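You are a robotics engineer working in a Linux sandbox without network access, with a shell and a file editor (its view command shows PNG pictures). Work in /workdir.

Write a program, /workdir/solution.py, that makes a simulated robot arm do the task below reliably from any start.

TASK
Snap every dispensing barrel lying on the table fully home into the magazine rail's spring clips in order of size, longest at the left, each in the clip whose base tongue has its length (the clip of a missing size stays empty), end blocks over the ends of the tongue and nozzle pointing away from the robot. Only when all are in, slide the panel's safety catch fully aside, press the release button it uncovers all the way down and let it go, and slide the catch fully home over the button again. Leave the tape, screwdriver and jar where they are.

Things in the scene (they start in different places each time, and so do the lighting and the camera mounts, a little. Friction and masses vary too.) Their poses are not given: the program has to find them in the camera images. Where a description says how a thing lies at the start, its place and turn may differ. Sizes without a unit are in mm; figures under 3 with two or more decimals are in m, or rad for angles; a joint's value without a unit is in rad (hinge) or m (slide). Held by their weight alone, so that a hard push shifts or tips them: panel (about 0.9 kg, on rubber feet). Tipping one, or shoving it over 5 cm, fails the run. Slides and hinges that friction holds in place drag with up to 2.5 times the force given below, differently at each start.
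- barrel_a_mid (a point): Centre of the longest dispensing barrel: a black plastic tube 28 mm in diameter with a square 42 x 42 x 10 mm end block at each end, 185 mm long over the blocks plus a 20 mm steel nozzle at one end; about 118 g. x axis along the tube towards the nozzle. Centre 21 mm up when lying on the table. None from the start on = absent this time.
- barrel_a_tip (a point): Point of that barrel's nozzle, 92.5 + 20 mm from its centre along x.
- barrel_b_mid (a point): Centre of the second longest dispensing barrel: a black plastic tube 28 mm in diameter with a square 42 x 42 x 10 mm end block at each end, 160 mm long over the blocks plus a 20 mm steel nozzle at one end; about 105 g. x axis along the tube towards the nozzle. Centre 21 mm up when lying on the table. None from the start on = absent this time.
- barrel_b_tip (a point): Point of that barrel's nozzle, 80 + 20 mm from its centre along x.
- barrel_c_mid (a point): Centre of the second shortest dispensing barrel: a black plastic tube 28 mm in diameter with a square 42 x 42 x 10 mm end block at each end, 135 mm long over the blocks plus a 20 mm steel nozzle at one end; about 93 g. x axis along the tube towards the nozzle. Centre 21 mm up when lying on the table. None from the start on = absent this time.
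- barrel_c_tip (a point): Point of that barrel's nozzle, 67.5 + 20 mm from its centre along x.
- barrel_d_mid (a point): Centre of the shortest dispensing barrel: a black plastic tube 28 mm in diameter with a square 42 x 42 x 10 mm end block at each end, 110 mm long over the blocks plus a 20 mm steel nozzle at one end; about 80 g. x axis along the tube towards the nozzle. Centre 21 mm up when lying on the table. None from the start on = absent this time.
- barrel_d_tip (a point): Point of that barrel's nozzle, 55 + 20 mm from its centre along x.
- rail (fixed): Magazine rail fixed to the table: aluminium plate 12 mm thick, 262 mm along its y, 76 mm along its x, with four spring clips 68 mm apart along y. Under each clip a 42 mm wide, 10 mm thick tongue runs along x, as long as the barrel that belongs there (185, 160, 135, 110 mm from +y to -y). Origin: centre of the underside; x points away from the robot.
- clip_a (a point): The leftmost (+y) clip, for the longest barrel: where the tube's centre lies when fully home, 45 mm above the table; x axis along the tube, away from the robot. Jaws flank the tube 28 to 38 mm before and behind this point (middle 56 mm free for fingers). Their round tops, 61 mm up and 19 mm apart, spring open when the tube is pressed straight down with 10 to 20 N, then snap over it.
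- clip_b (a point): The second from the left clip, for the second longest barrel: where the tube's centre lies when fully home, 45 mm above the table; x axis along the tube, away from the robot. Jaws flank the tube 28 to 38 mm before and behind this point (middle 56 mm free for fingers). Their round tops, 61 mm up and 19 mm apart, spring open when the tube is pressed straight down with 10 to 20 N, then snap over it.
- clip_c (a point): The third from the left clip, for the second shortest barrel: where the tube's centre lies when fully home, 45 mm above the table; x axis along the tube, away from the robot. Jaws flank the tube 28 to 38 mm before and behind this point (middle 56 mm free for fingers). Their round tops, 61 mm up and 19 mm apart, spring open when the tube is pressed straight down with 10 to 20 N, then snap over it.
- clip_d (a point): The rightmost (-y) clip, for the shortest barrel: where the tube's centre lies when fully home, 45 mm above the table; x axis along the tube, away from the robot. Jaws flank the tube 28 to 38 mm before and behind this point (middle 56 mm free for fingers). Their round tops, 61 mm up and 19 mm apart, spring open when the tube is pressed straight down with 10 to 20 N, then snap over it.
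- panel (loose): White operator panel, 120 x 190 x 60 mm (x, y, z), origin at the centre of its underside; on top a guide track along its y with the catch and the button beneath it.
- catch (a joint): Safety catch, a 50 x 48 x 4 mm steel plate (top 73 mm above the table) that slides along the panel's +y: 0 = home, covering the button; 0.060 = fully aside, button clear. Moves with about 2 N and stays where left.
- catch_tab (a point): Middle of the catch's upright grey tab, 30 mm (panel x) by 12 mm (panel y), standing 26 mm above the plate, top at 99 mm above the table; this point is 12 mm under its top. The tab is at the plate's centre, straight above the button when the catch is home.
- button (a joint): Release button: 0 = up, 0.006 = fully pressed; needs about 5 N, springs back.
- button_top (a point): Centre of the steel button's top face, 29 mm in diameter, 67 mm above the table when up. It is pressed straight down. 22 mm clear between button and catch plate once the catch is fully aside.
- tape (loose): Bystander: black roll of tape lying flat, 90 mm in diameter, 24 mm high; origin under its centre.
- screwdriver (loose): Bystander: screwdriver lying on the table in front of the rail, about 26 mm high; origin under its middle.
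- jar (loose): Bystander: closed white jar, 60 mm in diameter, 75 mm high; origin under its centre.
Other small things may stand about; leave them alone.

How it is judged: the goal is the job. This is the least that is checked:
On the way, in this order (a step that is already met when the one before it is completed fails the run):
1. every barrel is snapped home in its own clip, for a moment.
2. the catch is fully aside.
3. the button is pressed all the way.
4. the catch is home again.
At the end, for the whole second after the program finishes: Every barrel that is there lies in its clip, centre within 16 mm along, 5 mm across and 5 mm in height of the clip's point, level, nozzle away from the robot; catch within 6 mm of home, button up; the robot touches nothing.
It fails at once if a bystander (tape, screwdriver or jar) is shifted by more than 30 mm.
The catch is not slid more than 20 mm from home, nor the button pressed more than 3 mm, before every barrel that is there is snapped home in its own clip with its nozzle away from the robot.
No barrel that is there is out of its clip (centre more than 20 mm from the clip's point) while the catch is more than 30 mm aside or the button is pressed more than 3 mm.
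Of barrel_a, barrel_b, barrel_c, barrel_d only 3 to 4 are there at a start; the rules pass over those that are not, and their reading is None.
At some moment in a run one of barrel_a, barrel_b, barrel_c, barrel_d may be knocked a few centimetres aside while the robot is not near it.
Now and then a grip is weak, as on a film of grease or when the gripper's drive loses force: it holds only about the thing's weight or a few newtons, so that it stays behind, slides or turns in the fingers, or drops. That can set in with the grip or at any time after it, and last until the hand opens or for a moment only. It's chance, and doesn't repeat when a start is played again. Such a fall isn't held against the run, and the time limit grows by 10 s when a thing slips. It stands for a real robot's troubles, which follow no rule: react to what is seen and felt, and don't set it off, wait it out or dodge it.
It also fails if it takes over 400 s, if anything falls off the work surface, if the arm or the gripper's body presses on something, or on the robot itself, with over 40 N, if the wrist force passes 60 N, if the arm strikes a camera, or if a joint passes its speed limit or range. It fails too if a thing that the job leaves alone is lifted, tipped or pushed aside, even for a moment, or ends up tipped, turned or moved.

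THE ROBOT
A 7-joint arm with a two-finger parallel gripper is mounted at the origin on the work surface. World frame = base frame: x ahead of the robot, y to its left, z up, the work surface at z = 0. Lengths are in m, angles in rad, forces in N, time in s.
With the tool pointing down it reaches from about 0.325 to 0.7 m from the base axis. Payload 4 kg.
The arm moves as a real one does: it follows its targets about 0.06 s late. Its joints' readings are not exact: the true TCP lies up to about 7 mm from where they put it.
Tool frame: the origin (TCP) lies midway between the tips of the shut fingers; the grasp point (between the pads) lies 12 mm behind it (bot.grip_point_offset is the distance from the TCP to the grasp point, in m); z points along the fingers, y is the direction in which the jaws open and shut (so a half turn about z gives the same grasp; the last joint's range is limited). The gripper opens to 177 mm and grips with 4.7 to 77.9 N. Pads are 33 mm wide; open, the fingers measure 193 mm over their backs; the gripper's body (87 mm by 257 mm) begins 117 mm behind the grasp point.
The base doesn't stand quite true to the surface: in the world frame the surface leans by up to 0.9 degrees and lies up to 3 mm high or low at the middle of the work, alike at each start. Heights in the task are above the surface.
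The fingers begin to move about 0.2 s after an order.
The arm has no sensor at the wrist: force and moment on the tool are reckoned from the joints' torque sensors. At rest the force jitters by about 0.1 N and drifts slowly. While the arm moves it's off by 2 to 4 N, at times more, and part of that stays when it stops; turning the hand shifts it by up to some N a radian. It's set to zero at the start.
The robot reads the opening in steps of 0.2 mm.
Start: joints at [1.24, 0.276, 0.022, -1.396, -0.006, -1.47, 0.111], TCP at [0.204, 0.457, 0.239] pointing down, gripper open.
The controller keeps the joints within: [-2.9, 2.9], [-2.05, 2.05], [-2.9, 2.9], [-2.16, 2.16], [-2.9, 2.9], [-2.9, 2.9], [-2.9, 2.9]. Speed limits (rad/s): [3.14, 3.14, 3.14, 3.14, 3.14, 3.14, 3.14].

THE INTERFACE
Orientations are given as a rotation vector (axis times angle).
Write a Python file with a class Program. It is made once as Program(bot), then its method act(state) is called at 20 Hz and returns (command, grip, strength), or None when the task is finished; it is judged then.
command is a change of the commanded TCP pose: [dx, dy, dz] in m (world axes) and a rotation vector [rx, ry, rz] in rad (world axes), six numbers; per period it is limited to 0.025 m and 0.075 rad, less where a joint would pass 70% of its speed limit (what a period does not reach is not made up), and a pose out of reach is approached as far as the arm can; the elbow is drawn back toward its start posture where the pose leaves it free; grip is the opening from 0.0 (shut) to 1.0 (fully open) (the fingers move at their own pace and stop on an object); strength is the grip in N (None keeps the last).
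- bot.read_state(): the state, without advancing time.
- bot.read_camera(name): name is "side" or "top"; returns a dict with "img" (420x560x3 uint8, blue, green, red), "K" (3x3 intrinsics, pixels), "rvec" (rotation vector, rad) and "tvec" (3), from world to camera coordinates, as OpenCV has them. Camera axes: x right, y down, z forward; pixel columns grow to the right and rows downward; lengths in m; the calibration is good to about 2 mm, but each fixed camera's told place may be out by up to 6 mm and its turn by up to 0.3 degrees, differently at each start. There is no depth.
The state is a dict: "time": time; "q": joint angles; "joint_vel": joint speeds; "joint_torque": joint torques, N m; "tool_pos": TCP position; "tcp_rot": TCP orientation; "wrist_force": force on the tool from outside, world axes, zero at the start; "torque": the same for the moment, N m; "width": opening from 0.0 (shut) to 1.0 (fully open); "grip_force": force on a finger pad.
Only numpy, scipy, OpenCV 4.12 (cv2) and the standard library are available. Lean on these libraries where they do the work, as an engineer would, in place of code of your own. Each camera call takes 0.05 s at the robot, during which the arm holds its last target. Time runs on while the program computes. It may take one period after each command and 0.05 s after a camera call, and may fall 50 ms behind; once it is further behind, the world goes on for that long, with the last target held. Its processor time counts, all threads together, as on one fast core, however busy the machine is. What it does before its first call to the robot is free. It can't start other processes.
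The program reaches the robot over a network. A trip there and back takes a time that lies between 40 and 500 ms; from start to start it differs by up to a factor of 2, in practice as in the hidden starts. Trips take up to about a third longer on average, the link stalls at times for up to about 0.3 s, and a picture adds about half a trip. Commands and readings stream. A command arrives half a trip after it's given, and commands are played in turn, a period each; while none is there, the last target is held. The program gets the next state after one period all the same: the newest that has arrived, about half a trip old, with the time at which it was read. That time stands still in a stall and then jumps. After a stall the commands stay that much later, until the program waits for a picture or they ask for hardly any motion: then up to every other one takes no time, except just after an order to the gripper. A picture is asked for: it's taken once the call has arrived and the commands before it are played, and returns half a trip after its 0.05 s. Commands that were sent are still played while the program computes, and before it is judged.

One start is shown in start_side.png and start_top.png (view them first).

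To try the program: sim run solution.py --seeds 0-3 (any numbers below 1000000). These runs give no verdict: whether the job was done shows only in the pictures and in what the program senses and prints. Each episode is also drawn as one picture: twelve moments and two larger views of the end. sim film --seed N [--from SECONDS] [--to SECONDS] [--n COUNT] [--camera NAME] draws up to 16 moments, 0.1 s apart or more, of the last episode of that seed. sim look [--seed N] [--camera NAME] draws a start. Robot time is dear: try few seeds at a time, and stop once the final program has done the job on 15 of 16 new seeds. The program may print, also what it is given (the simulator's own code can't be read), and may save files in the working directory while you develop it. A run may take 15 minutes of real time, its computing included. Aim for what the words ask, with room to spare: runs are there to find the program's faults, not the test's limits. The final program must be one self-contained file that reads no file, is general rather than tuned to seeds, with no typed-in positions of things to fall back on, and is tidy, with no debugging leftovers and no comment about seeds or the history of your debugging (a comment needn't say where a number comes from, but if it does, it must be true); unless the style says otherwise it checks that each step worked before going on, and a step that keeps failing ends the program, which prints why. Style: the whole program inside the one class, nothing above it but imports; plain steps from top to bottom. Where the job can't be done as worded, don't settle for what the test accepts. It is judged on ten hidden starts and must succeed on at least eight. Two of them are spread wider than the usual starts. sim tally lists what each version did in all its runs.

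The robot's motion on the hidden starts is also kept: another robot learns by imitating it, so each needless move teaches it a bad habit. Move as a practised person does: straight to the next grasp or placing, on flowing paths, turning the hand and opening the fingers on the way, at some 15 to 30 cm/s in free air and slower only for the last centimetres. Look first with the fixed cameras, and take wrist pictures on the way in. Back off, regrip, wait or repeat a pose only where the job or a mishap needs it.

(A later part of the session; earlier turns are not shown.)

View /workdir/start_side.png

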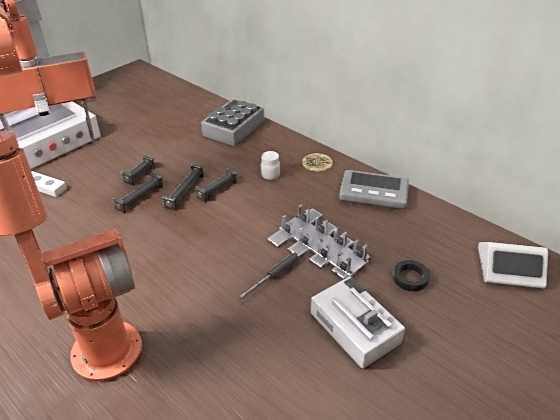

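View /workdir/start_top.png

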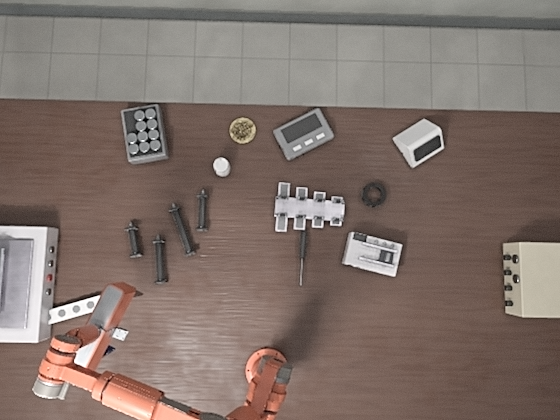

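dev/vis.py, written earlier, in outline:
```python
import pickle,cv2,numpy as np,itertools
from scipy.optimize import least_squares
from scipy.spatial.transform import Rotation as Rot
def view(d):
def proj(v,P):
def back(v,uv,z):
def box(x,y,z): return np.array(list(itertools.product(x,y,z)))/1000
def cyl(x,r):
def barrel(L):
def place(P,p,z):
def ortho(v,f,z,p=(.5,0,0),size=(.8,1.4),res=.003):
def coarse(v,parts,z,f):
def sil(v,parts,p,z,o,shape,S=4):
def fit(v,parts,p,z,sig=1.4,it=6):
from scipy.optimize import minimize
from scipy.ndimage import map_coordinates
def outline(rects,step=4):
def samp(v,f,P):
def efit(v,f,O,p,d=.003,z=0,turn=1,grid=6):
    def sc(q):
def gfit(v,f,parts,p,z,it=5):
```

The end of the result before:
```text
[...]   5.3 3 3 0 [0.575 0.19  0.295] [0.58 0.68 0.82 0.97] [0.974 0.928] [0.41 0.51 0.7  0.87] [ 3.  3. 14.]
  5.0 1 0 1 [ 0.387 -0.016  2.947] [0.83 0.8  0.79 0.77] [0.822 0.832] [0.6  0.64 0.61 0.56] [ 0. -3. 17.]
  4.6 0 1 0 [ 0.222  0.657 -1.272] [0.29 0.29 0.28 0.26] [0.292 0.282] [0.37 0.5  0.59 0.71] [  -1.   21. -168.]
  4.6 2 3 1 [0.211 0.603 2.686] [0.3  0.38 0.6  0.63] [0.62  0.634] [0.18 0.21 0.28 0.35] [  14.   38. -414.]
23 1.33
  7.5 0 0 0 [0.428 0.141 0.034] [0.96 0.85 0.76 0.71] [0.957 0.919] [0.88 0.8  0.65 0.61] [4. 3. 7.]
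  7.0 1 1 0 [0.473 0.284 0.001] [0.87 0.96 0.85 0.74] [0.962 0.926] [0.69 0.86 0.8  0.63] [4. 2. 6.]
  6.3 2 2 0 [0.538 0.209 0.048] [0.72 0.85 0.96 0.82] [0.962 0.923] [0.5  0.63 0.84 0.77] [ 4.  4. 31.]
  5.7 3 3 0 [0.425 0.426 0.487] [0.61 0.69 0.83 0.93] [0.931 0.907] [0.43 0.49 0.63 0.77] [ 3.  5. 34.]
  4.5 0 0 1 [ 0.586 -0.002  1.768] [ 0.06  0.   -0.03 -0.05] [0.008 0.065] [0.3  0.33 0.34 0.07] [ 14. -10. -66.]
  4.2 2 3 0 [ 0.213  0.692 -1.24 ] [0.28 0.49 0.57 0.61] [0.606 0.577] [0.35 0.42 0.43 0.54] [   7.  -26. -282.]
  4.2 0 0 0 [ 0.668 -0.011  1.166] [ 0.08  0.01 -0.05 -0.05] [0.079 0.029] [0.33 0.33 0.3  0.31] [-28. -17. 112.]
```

```bash
cd /workdir; cat > dev/base.py <<'E'
import numpy as np, pickle, cv2
from scipy.spatial.transform import Rotation as Rot
class Base:
    def __init__(s,bot):
        s.bot=bot;s.steps=s.run();s.grip=1.;s.force=20.;s.log=[];s.pics=[];s.tag=''
    def act(s,st):
        s.st=st
        if not s.log:
            m=Rot.from_rotvec(st['tcp_rot']).as_matrix();s.pose=np.r_[st['tool_pos'],np.arctan2(m[1,0],m[0,0])]
        c=next(s.steps,None);s.log.append((s.tag,st,s.pose.copy(),s.grip))
        if c is None: pickle.dump((s.log,s.pics),open('data/%s.pkl'%s.NAME,'wb'))
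        return c
    def step(s,p):
        d=p-s.pose;s.pose=np.array(p);return np.r_[d[:3],0,0,d[3]],s.grip,s.force
    def wait(s,t):
        for _ in range(round(t*20)): yield s.step(s.pose)
    def move(s,*legs):
        P=[s.pose];T=[0]
        for p,v in legs:
            p=np.array(p,float);T.append(T[-1]+max(np.linalg.norm(p[:3]-P[-1][:3])/v,abs(p[3]-P[-1][3])/1.1,1e-3));P.append(p)
        t=np.arange(-8,T[-1]*20+9)/20;P=np.array(P);k=np.hanning(9)[1:-1];k/=k.sum()
        Q=np.array([np.convolve(np.interp(t,T,P[:,i]),k,'valid') for i in range(4)]).T
        for q in Q[3:-1]: yield s.step(q)
    def pic(s):
        d={n:s.bot.read_camera(n) for n in('top','side')};d['st']=s.bot.read_state();d['tag']=s.tag;d['pose']=s.pose.copy();s.pics.append(d);return d
E
cat dev/base.py > dev/x1.py; cat >> dev/x1.py <<'E'
class Program(Base):
    NAME='x1'
    def run(s):
        s.pic();s.grip=0
        for i,(x,y) in enumerate([(.30,.42),(.55,.53),(.68,.15),(.38,.12),(.36,-.15),(.50,-.12),(.36,-.42),(.58,-.40)]):
            s.tag='go%d'%i
            yield from s.move(([*s.pose[:2],.14,s.pose[3]],.25),([x,y,.14,0],.25),([x,y,.016,0],.15))
            yield from s.wait(.5);f0=s.st['wrist_force'][2];s.tag='touch%d'%i
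            while s.st['wrist_force'][2]-f0<5 and s.pose[2]>-.02: yield s.step(s.pose-[0,0,.0004,0])
            yield from s.wait(.5)
            s.pic()
        yield from s.move((s.pose+[0,0,.1,0],.2))
E
python3 - <<'E'
import sys;sys.path.insert(0,'dev')
from vis import *
ims=[]
for i in (7,12,14,0):
    d=pickle.load(open(f'data/s{i}.pkl','rb'));T=view(d['top']);im=T['img'].copy()
    for x,y in [(.30,.42),(.55,.53),(.68,.15),(.38,.12),(.36,-.15),(.50,-.12),(.36,-.42),(.58,-.40)]:
        cv2.circle(im,np.int32(proj(T,np.array([x,y,0.]))),5,(0,255,0))
    ims.append(im)
cv2.imwrite('z1.png',np.vstack([np.hstack(ims[:2]),np.hstack(ims[2:])]))
E
```

View /workdir/z1.png

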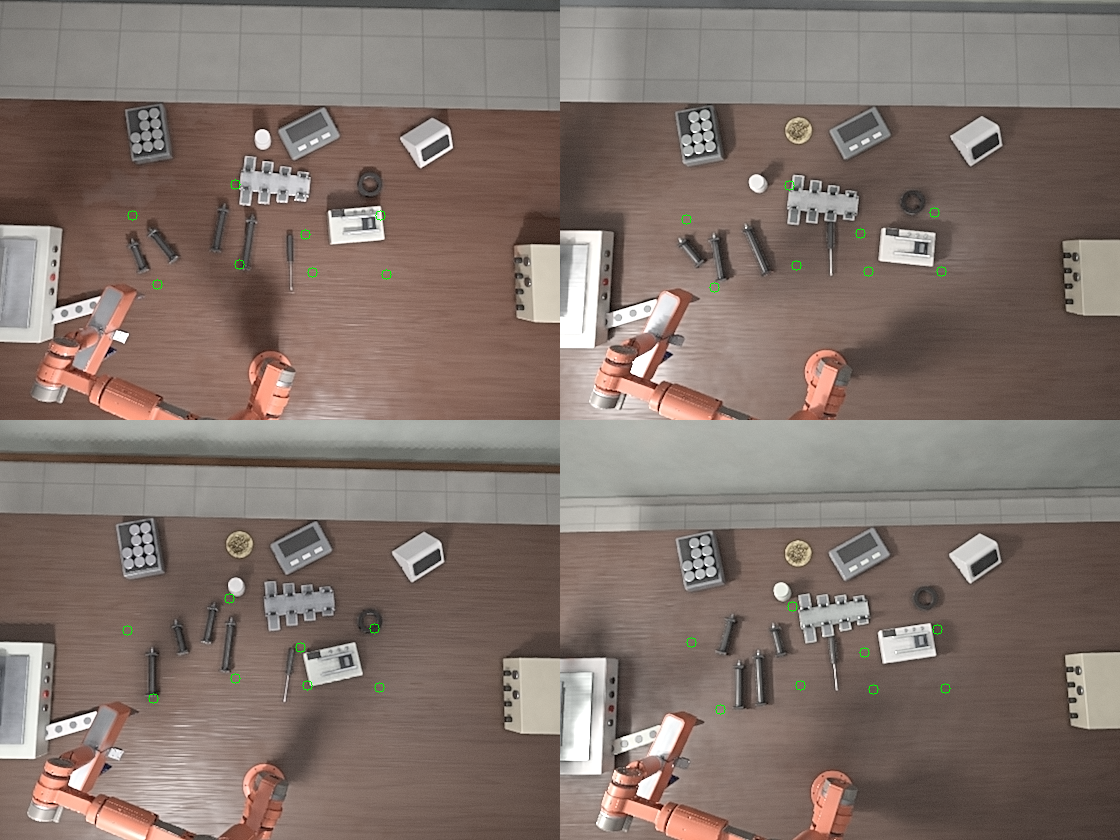

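```bash
cd /workdir; sed -i 's/\[(.30,.42),.*(.58,-.40)\]/[(.26,.42),(.54,.42),(.62,.23),(.36,.12),(.36,-.15),(.49,-.12),(.68,-.15),(.55,-.43),(.31,-.40)]/' dev/x1.py; sim run dev/x1.py --seeds 12; cat > dev/plot.py <<'E'
import numpy as np,cv2
def plot(rows,t,name='z1.png',W=1800,H=220):
    ims=[]
    for title,ys in rows:
        im=np.full((H,W,3),255,np.uint8);ys=np.atleast_2d(ys);lo,hi=ys.min(),ys.max()+1e-9
        X=60+(t-t[0])/(t[-1]-t[0])*(W-70)
        for v in np.linspace(lo,hi,5):
            y=int(H-10-(v-lo)/(hi-lo)*(H-25));cv2.line(im,(60,y),(W,y),(225,)*3);cv2.putText(im,'%.1f'%v,(0,y),0,.4,(0,0,0))
        for s in np.arange(np.ceil(t[0]),t[-1],max(1,int((t[-1]-t[0])/30))):
            x=int(60+(s-t[0])/(t[-1]-t[0])*(W-70));cv2.line(im,(x,0),(x,H),(225,)*3);cv2.putText(im,'%d'%s,(x,H-1),0,.35,(0,0,0))
        for y,c in zip(ys,[(0,0,220),(0,160,0),(220,0,0),(0,0,0)]):
            cv2.polylines(im,[np.int32(np.c_[X,H-10-(y-lo)/(hi-lo)*(H-25)])],False,c,1,cv2.LINE_AA)
        cv2.putText(im,title,(70,14),0,.5,(0,0,0));ims.append(im)
    cv2.imwrite(name,np.vstack(ims))
E
cat > dev/f.py <<'E'
from vis import *;from plot import plot
log,pics=pickle.load(open('data/x1.pkl','rb'))
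g=lambda k:np.array([l[1][k] for l in log]);t=g('time');c=np.array([l[2] for l in log])
plot([('pos',g('tool_pos').T*1e3),('F',g('wrist_force').T),('M',g('torque').T),('w',g('width')*177)],t)
for p in pics: print(p['tag'],p['pose'],(p['st']['tool_pos']-p['pose'][:3])*1e3,p['st']['wrist_force'],Rot.from_rotvec(p['st']['tcp_rot']).as_matrix()[:2,2],p['st']['q'])
for l in [l for l in log if l[0]=='touch2'][-32:]: print('%.2f %.1f'%(l[1]['time'],l[2][2]*1e3),(l[1]['tool_pos']*1e3).round(2),l[1]['wrist_force'].round(1))
E
python3 dev/f.py
```

View /workdir/z1.png

```text
seed 12: ran (63.02 s, 0.08 s of it while the program computed)
  peaks (forces smoothed over 0.04 s; joint_speed as a share of its limit): {'wrist_N': 39.33, 'joint_speed': 0.34}
seed 12 drawn, picture: /workdir/pics/film_25_12.png
1 run
 [0.2005 0.4572 0.2368 1.1558] [-0.0024  0.008   0.0289] [-1.7835  0.1826 -0.5429] [-0.0035 -0.0009] [ 1.2418  0.2757  0.0261 -1.4    -0.0041 -1.4679  0.1115]
touch0 [ 0.26    0.42   -0.0036  0.    ] [ 3.3602 -0.6174  4.894 ] [-7.1193 -4.7394 39.707 ] [-0.0002 -0.0013] [ 1.164   0.4907 -0.0633 -1.7802  0.0383 -0.8731  1.0879]
touch1 [ 0.54    0.42   -0.0056  0.    ] [ 3.3593 -0.595   4.9039] [-7.4906  1.708  18.7886] [ 0.0009 -0.0011] [ 0.6858  0.8314  0.0982 -1.1349 -0.0801 -1.1789  0.7868]
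touch2 [ 0.62    0.23   -0.0048  0.    ] [ 3.3377 -0.6044  4.6568] [-3.32    2.63   14.1032] [ 0.0008 -0.0018] [ 0.3854  0.7829  0.0888 -1.2289 -0.0713 -1.1328  0.4831]
touch3 [ 0.36    0.12   -0.0012  0.    ] [ 3.3352 -0.6076  3.8146] [-6.262   3.0907 27.7506] [ 0.0003 -0.0005] [ 0.5397  0.2958 -0.0984 -2.0933  0.0409 -0.7542  0.4203]
touch4 [ 0.36   -0.15   -0.0008  0.    ] [ 3.3381 -0.5504  4.7651] [-6.0434  3.787  33.7405] [-0.0021 -0.0013] [-0.0301  0.358  -0.276  -2.0242  0.1338 -0.7781 -0.3807]
touch5 [ 0.49   -0.12   -0.0032  0.    ] [ 3.3301 -0.5675  5.8363] [-11.7049   5.4847  38.2035] [-0.0014 -0.0023] [-0.0958  0.5084 -0.0521 -1.7438  0.0294 -0.8913 -0.1549]
touch6 [ 0.68   -0.15   -0.0024  0.    ] [ 3.3498 -0.5951  3.8384] [-4.924   2.8636 12.3055] [-0.0003 -0.0013] [-0.1958  0.8582  0.115  -1.0748 -0.0942 -1.2134 -0.0829]
touch7 [ 0.55   -0.43   -0.0012  0.    ] [ 3.3235 -0.5999  4.9217] [-4.4536  4.0315 14.2411] [-0.0008 -0.0015] [-0.6422  0.8585  0.1199 -1.0675 -0.0984 -1.2206 -0.5253]
touch8 [ 0.31   -0.4     0.0012  0.    ] [ 3.3407 -0.5895  4.2449] [-3.1064  2.0889 17.5649] [-0.0011 -0.0005] [-0.7867  0.4988 -0.0211 -1.7464  0.0115 -0.8969 -0.8079]
19.17 3.6 [623.35 229.37   7.59] [-1.1  3.4  1.3]
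19.22 3.2 [623.37 229.4    7.2 ] [-1.6  3.8  2.2]
19.27 2.8 [623.34 229.39   6.79] [-1.6  3.6  1.7]
19.31 2.4 [623.36 229.39   6.46] [-1.8  3.3  1.5]
19.38 2.0 [623.36 229.38   5.94] [-1.3  3.3  1.8]
19.43 1.6 [623.35 229.41   5.53] [-1.1  2.6  2.2]
19.48 1.2 [623.36 229.38   5.12] [-1.   3.   1.2]
19.52 0.8 [623.35 229.38   4.72] [-1.9  2.9  0.7]
19.57 0.4 [623.35 229.41   4.32] [-3.   2.6  0.3]
19.62 0.0 [623.36 229.39   4.  ] [-2.6  3.   0.7]
19.67 -0.4 [623.34 229.38   3.58] [-1.4  2.4  0.8]
19.72 -0.8 [623.34 229.4    3.18] [-1.2  1.7  0.5]
19.77 -1.2 [623.34 229.4    2.79] [-0.9  1.8  0.9]
19.82 -1.6 [623.37 229.41   2.34] [-1.   2.3  0.8]
19.85 -2.0 [623.35 229.42   2.14] [-1.5  1.9  0.5]
19.90 -2.4 [623.36 229.41   1.73] [-1.4  1.9  0.5]
19.97 -2.8 [623.37 229.39   1.2 ] [-2.3  2.6  0.6]
20.01 -3.2 [623.35 229.4    0.86] [-3.1  2.6  0.1]
20.07 -3.6 [623.37 229.4    0.34] [-3.2  2.4  1. ]
20.11 -4.0 [623.36 229.38   0.08] [-2.5  2.4  0.9]
20.17 -4.4 [623.35 229.38  -0.04] [-2.3  2.7  3.7]
20.22 -4.8 [623.34 229.41  -0.04] [-1.6  3.1  5.1]
20.27 -4.8 [623.33 229.39  -0.06] [-1.1  3.   7.2]
20.31 -4.8 [623.33 229.41  -0.09] [-1.3  2.7  8.6]
20.38 -4.8 [623.34 229.4   -0.1 ] [-2.1  2.6 11. ]
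20.42 -4.8 [623.33 229.41  -0.12] [-2.8  2.5 12.6]
20.47 -4.8 [623.34 229.4   -0.15] [-3.3  2.3 14.3]
20.52 -4.8 [623.34 229.4   -0.15] [-3.1  2.5 14.6]
20.57 -4.8 [623.33 229.41  -0.13] [-3.2  2.7 14.6]
20.60 -4.8 [623.32 229.4   -0.15] [-3.3  2.8 14.4]
20.65 -4.8 [623.34 229.4   -0.14] [-3.4  2.8 14.5]
20.73 -4.8 [623.35 229.39  -0.13] [-3.2  2.8 14.3]
```

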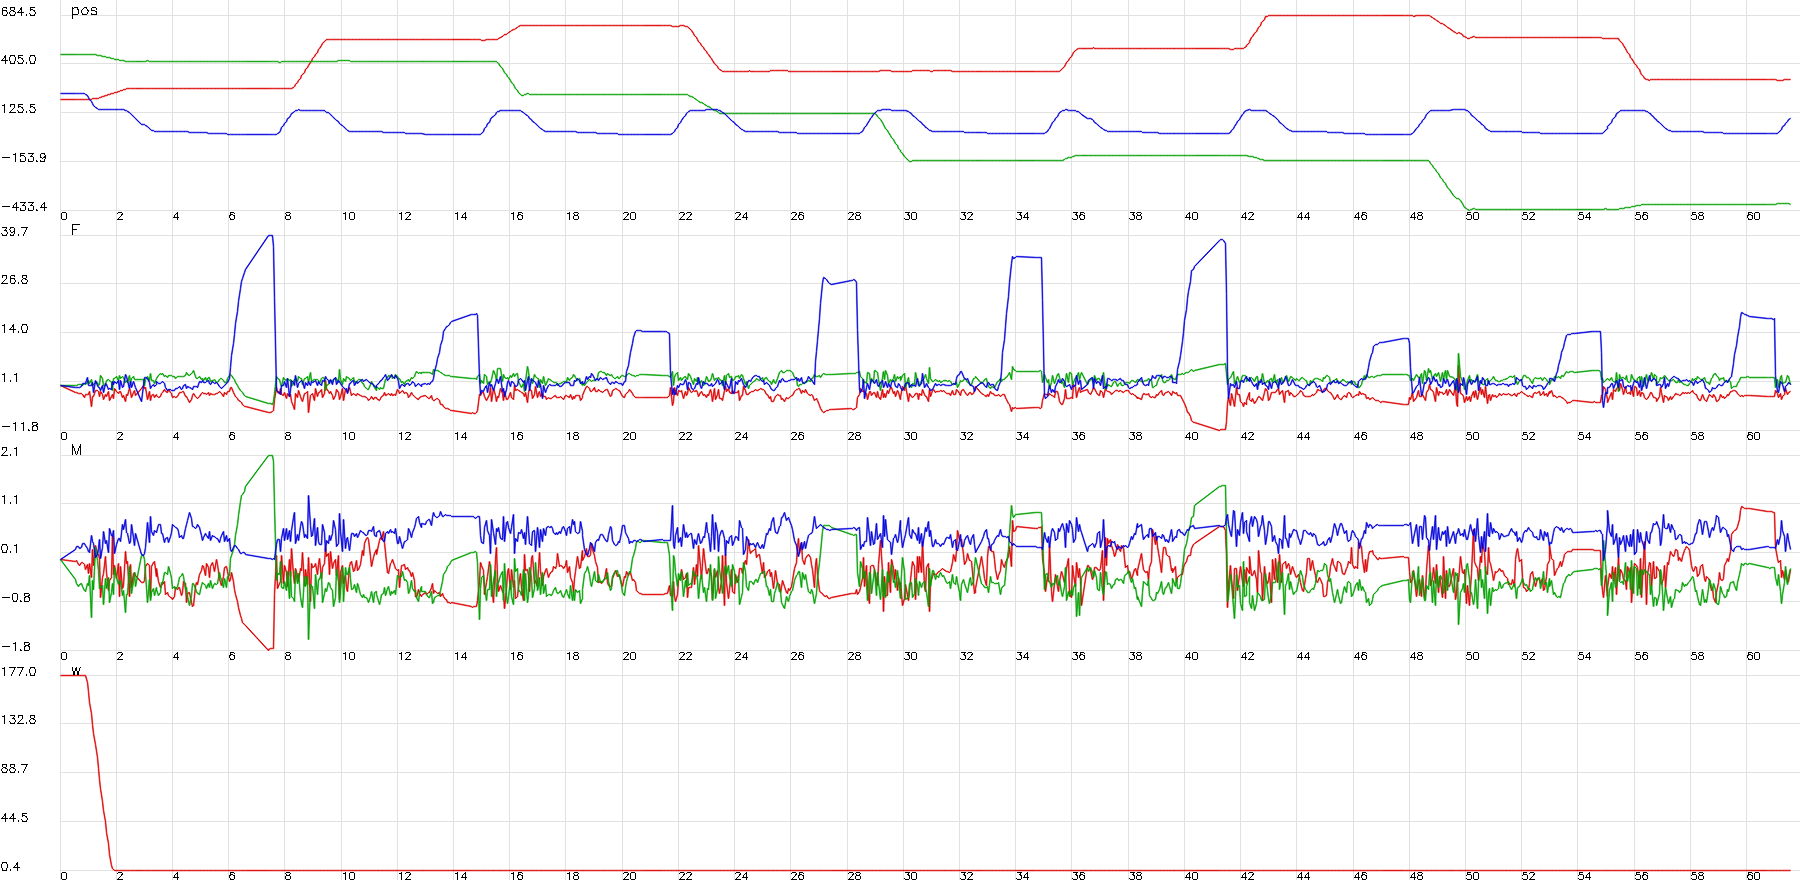

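```bash
cd /workdir; cat > dev/g.py <<'E'
from vis import *
log,pics=pickle.load(open('data/x1.pkl','rb'))
P=np.array([p['st']['tool_pos'] for p in pics[1:]]);A=np.c_[np.ones(9),P[:,:2]];k=np.linalg.lstsq(A,P[:,2],rcond=None)[0];print(k*1e3,(A@k-P[:,2])*1e3)
F=np.load('dev/efits.npy')[12];print(F)
off=F[1,0]*.5+.5*(F[1,1]-F[0,1]+F[0,0]);off[2]=0
ims=[];full=[]
for p in pics[1:]:
    S=view(p['side']);c=p['st']['tool_pos']*[1,1,0]+off;uv=proj(S,c)
    M=np.array([[8,0,240-8*uv[0]],[0,8,300-8*uv[1]]]);im=cv2.warpAffine(S['img'],M,(480,400),flags=cv2.INTER_CUBIC)
    for d in([0,0,0],[.01,0,0],[0,.01,0],[-.01,0,0],[0,-.01,0]): cv2.circle(im,np.int32((proj(S,c+d)-uv)*8+[240,300]),2,(0,255,0),-1)
    ims.append(im);full.append(np.hstack([p['top']['img'],p['side']['img']]))
cv2.imwrite('z1.png',np.vstack([np.hstack(ims[j:j+3]) for j in(0,3,6)]))
cv2.imwrite('z2.png',np.vstack([np.hstack([full[j],full[k]]) for j,k in((0,1),(2,3),(5,6),(7,8))]))
E
python3 dev/g.py
```

View /workdir/z1.png

View /workdir/z2.png

```text
[ 5.711  -7.4937 -5.377 ] [ 0.1884  0.0801 -0.0504 -0.2684 -0.1674  0.026  -0.0385  0.1581  0.0719]
[[[ 0.0013  0.0069  0.    ]
  [ 0.618   0.0231 -0.0983]
  [ 0.4531 -0.2826 -0.1059]]

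 [[-0.005   0.0082  0.    ]
  [ 0.6095  0.0277 -0.09  ]
  [ 0.4501 -0.2802 -0.0903]]]
```

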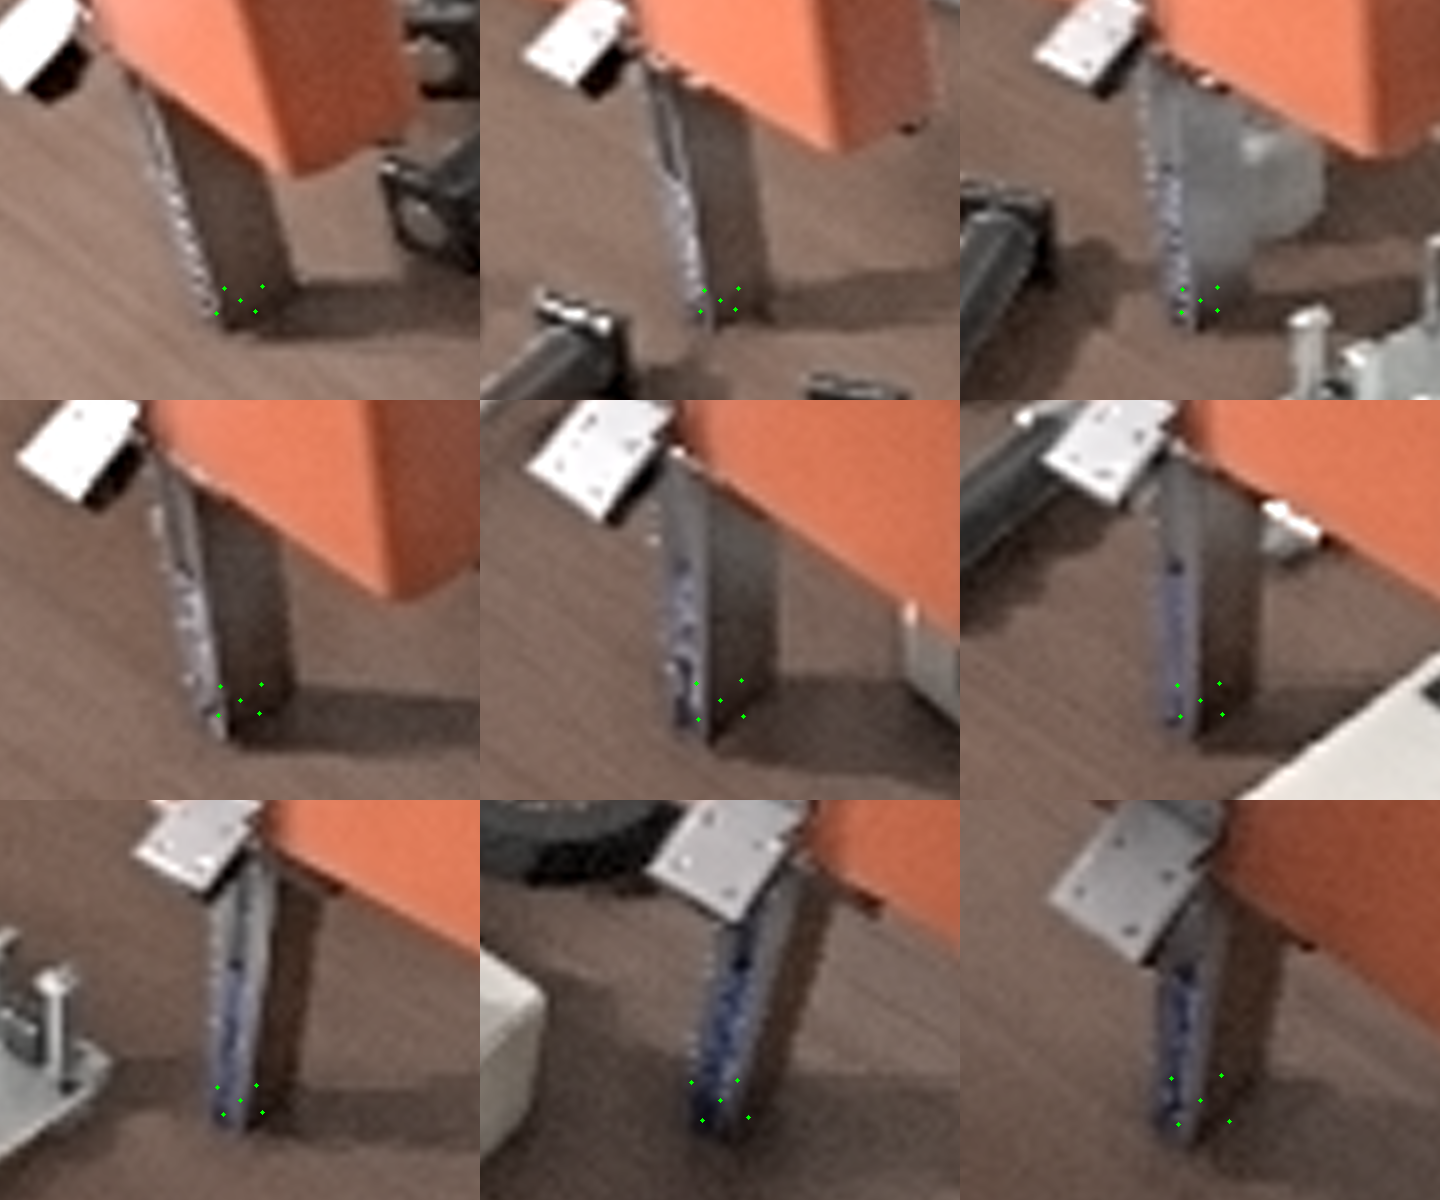

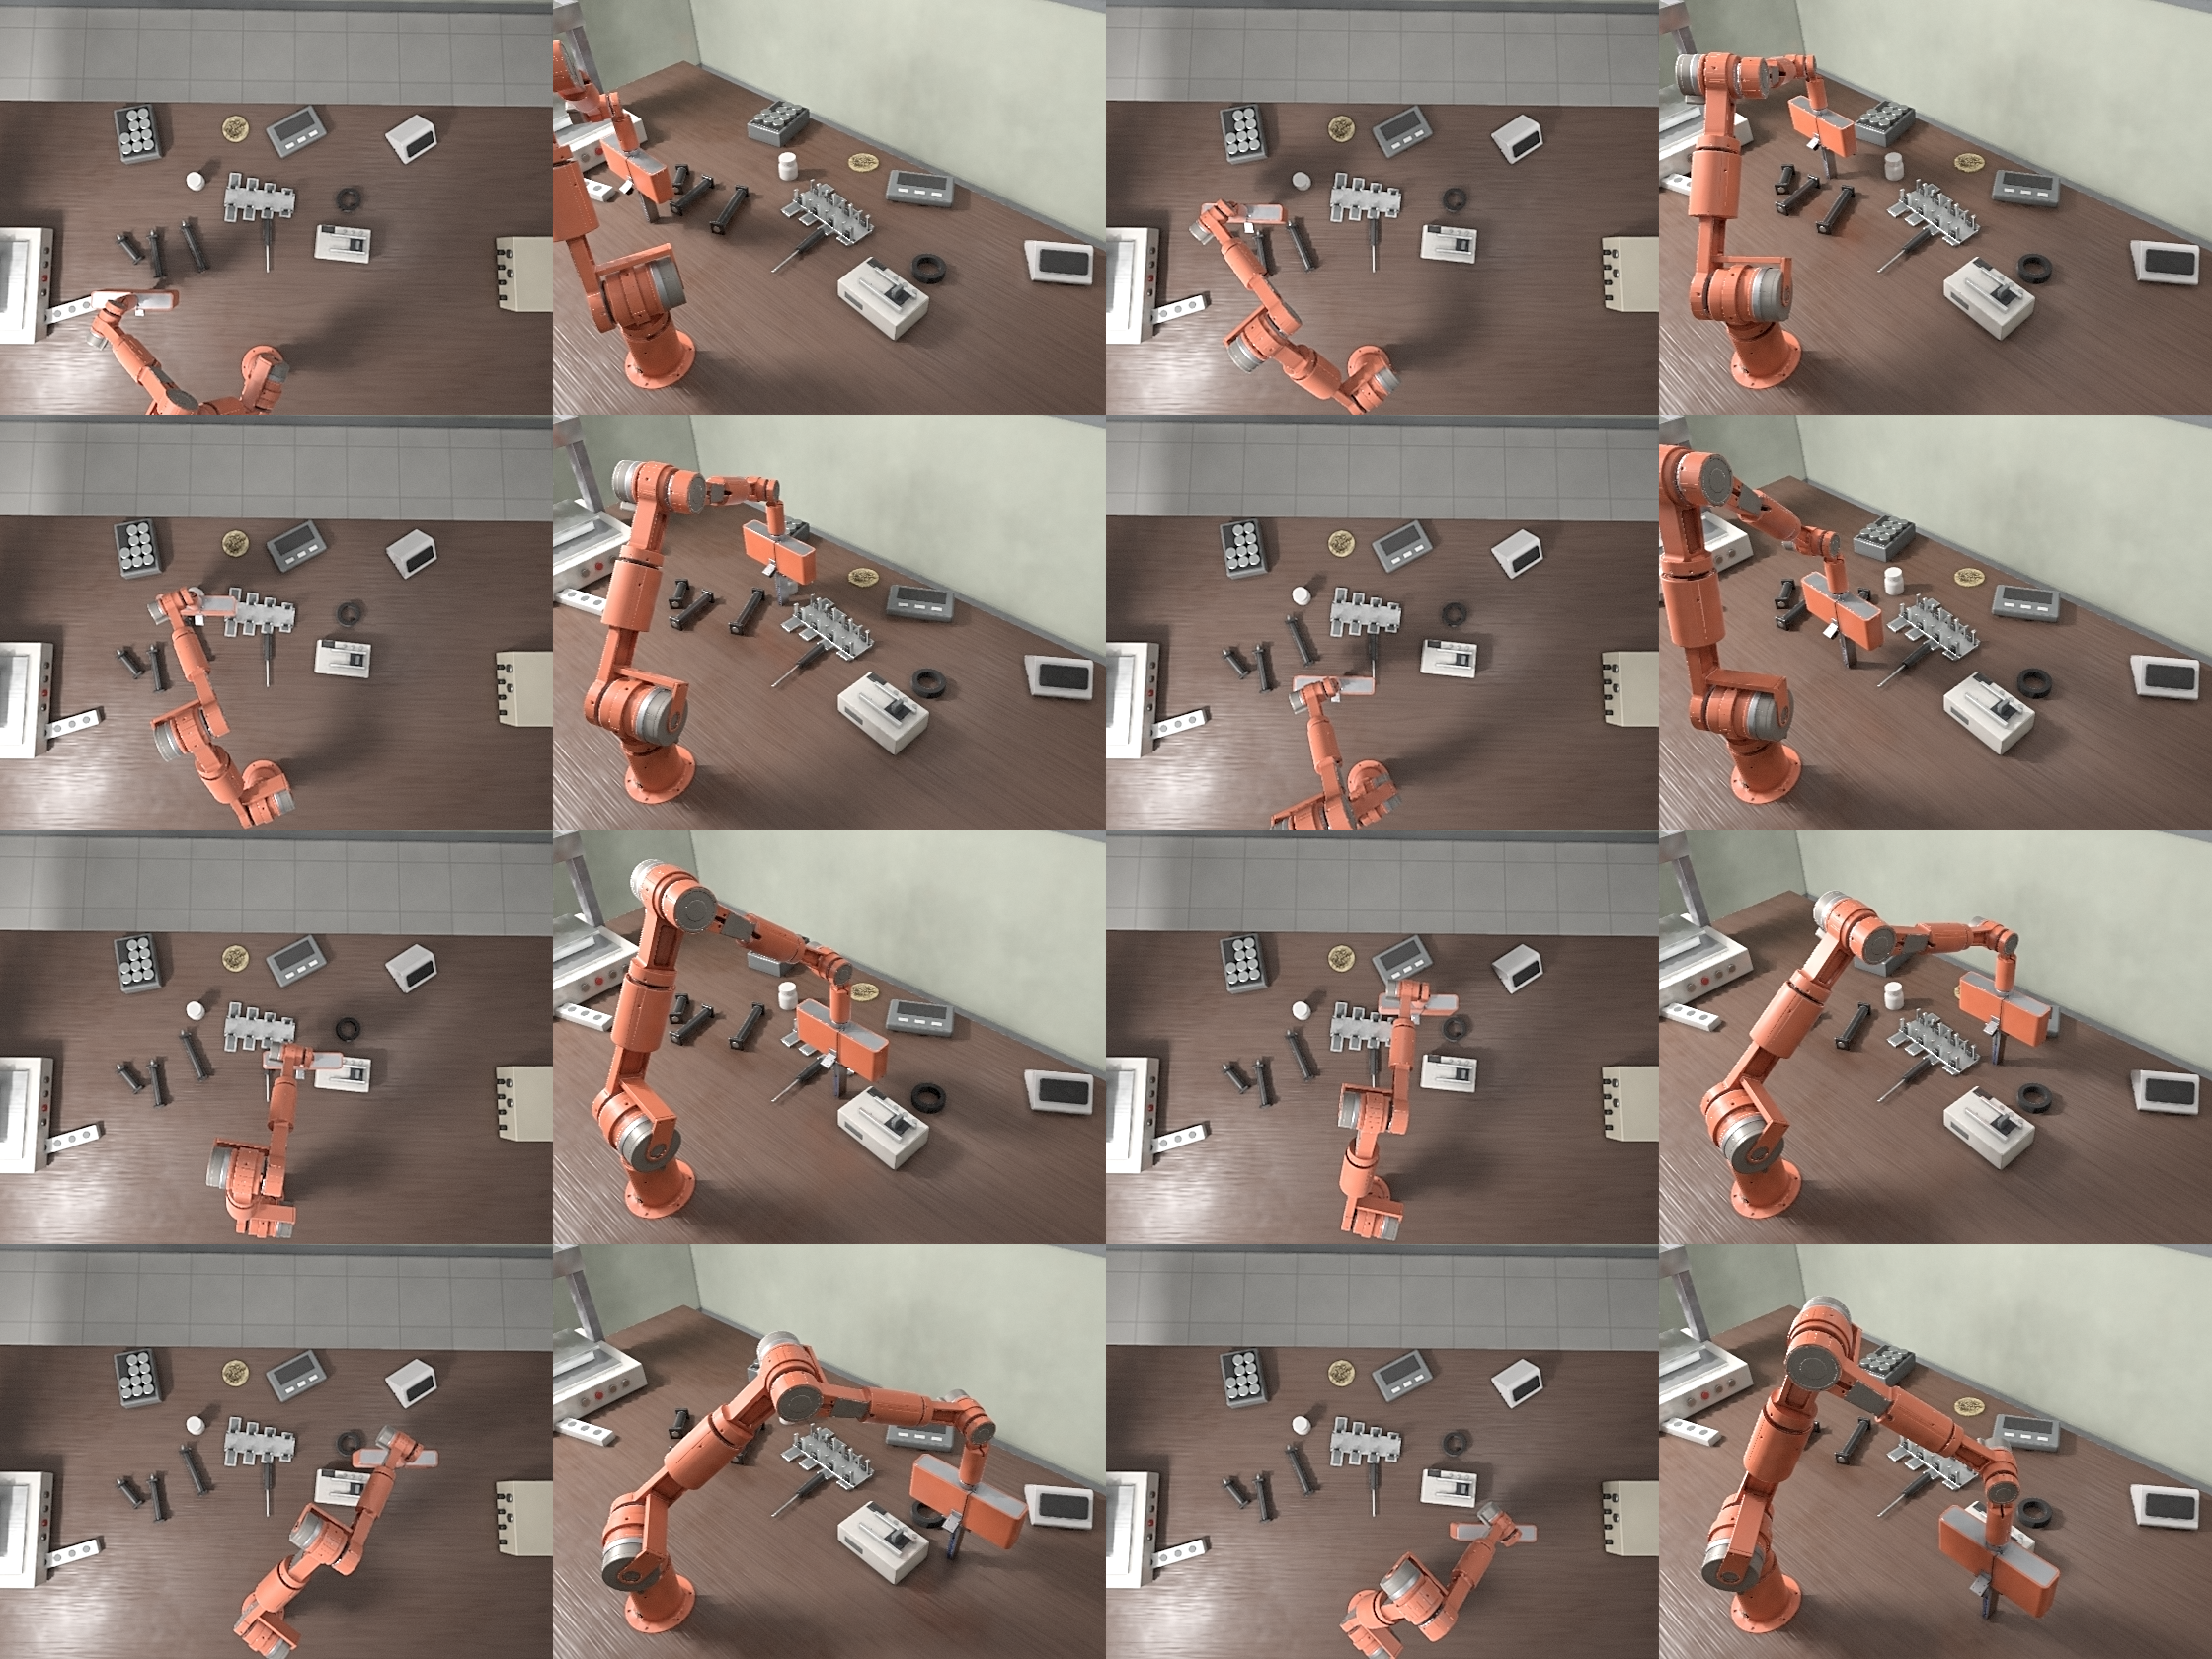

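```bash
cd /workdir; cat > dev/h.py <<'E'
from vis import *
log,pics=pickle.load(open('data/x1.pkl','rb'))
g=lambda k:np.array([l[1][k] for l in log[::6]]);Q=g('q');P=g('tool_pos');RR=Rot.from_rotvec(g('tcp_rot'))
def fk(x,Q,sg):
    R=Rot.identity(len(Q));p=np.zeros((len(Q),3));o=x[:24].reshape(8,3)
    for j,a in enumerate('zyzyzyz'):
        p=p+R.apply(o[j]);R=R*Rot.from_rotvec(np.outer(Q[:,j]*sg[j],np.eye(3)['xyz'.index(a)]))
    return p+R.apply(o[7]),R*Rot.from_rotvec(x[24:])
best=None
for s3,s5,s7 in itertools.product((1,-1),repeat=3):
    sg=[1,1,s3,-1,s5,-1,s7];x0=np.zeros(27);x0[[5,11,17,23]]=.3,.4,.35,.35;x0[26]=3.
    def f(x):
        p,R=fk(x,Q,sg);return np.r_[(p-P).ravel(),.3*(R*RR.inv()).as_rotvec().ravel(),1e-3*(x-x0)]
    r=least_squares(f,x0,max_nfev=20)
    if best is None or r.cost<best[0]:best=(r.cost,r.x,sg)
print(best);_,x,sg=best
q0=np.array([[1.24, 0.276, 0.022, -1.396, -0.006, -1.47, 0.111]]);dq=q0[0]-log[0][1]['q'];print(dq,fk(x,q0,sg)[0])
Q=np.array([p['st']['q'] for p in pics]);a,Ra=fk(x,Q,sg);b,Rb=fk(x,Q+dq,sg)
for i in range(len(Q)):print(a[i],(b-a)[i]*1e3,(Rb*Ra.inv()).as_rotvec()[i]*1e3)
A=np.c_[np.ones(9),a[1:,:2]];k=np.linalg.lstsq(A,(b-a)[1:],rcond=None)[0];print(k*1e3,abs(A@k-(b-a)[1:]).max(0)*1e3)
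E
python3 dev/h.py
```

```text
(np.float64(1.509322613715782e-08), array([ 0.    , -0.    , -0.033 , -0.    ,  0.0328,  0.267 ,  0.    ,  0.0328,  0.0243, -0.    , -0.0329,  0.4243, -0.    , -0.0329,  0.0127,  0.    , -0.0263,  0.3627, -0.    , -0.0263,  0.0194,
        0.    ,  0.    ,  0.3694,  0.    ,  0.    ,  3.1416]), [1, 1, 1, -1, 1, -1, 1])
[-0.0018  0.0003 -0.0041  0.0041 -0.002  -0.0021 -0.0005] [[0.204  0.4564 0.2384]]
[0.2005 0.4572 0.2369] [ 3.5291 -0.7476  1.6048] [ 0.6566 -3.4085 -5.0106]
[0.2634 0.4194 0.0013] [ 3.8208 -0.5121  1.3864] [ 0.046  -3.804  -3.4836]
[ 0.5434  0.4194 -0.0007] [ 3.7228 -2.8344  1.5893] [-2.5139 -4.4266 -3.5671]
[ 0.6233  0.2294 -0.0001] [ 2.7319 -3.7284  1.5609] [-3.5601 -3.415  -3.5876]
[0.3633 0.1194 0.0026] [ 2.485  -2.0655  1.1907] [-1.4985 -2.6472 -3.6243]
[ 0.3633 -0.1506  0.004 ] [ 0.5266 -3.2406  1.3097] [-3.0523 -1.0755 -3.3053]
[ 0.4933 -0.1206  0.0026] [ 0.6818 -3.8589  1.4078] [-3.6893 -1.2201 -3.4994]
[ 0.6833 -0.1506  0.0014] [ 0.156  -4.7102  1.5967] [-5.0994 -0.8775 -3.6068]
[ 0.5533 -0.4306  0.0037] [-1.8965 -4.3175  1.5964] [-4.9826  1.4055 -3.6355]
[ 0.3133 -0.4006  0.0054] [-1.8755 -3.4536  1.3885] [-3.6281  1.3307 -3.5868]
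[[ 1.2715 -0.3113  1.0796]
 [-0.1551 -6.1329  0.7884]
 [ 6.7252  2.4682  0.0146]] [0.4669 0.4501 0.1771]
```

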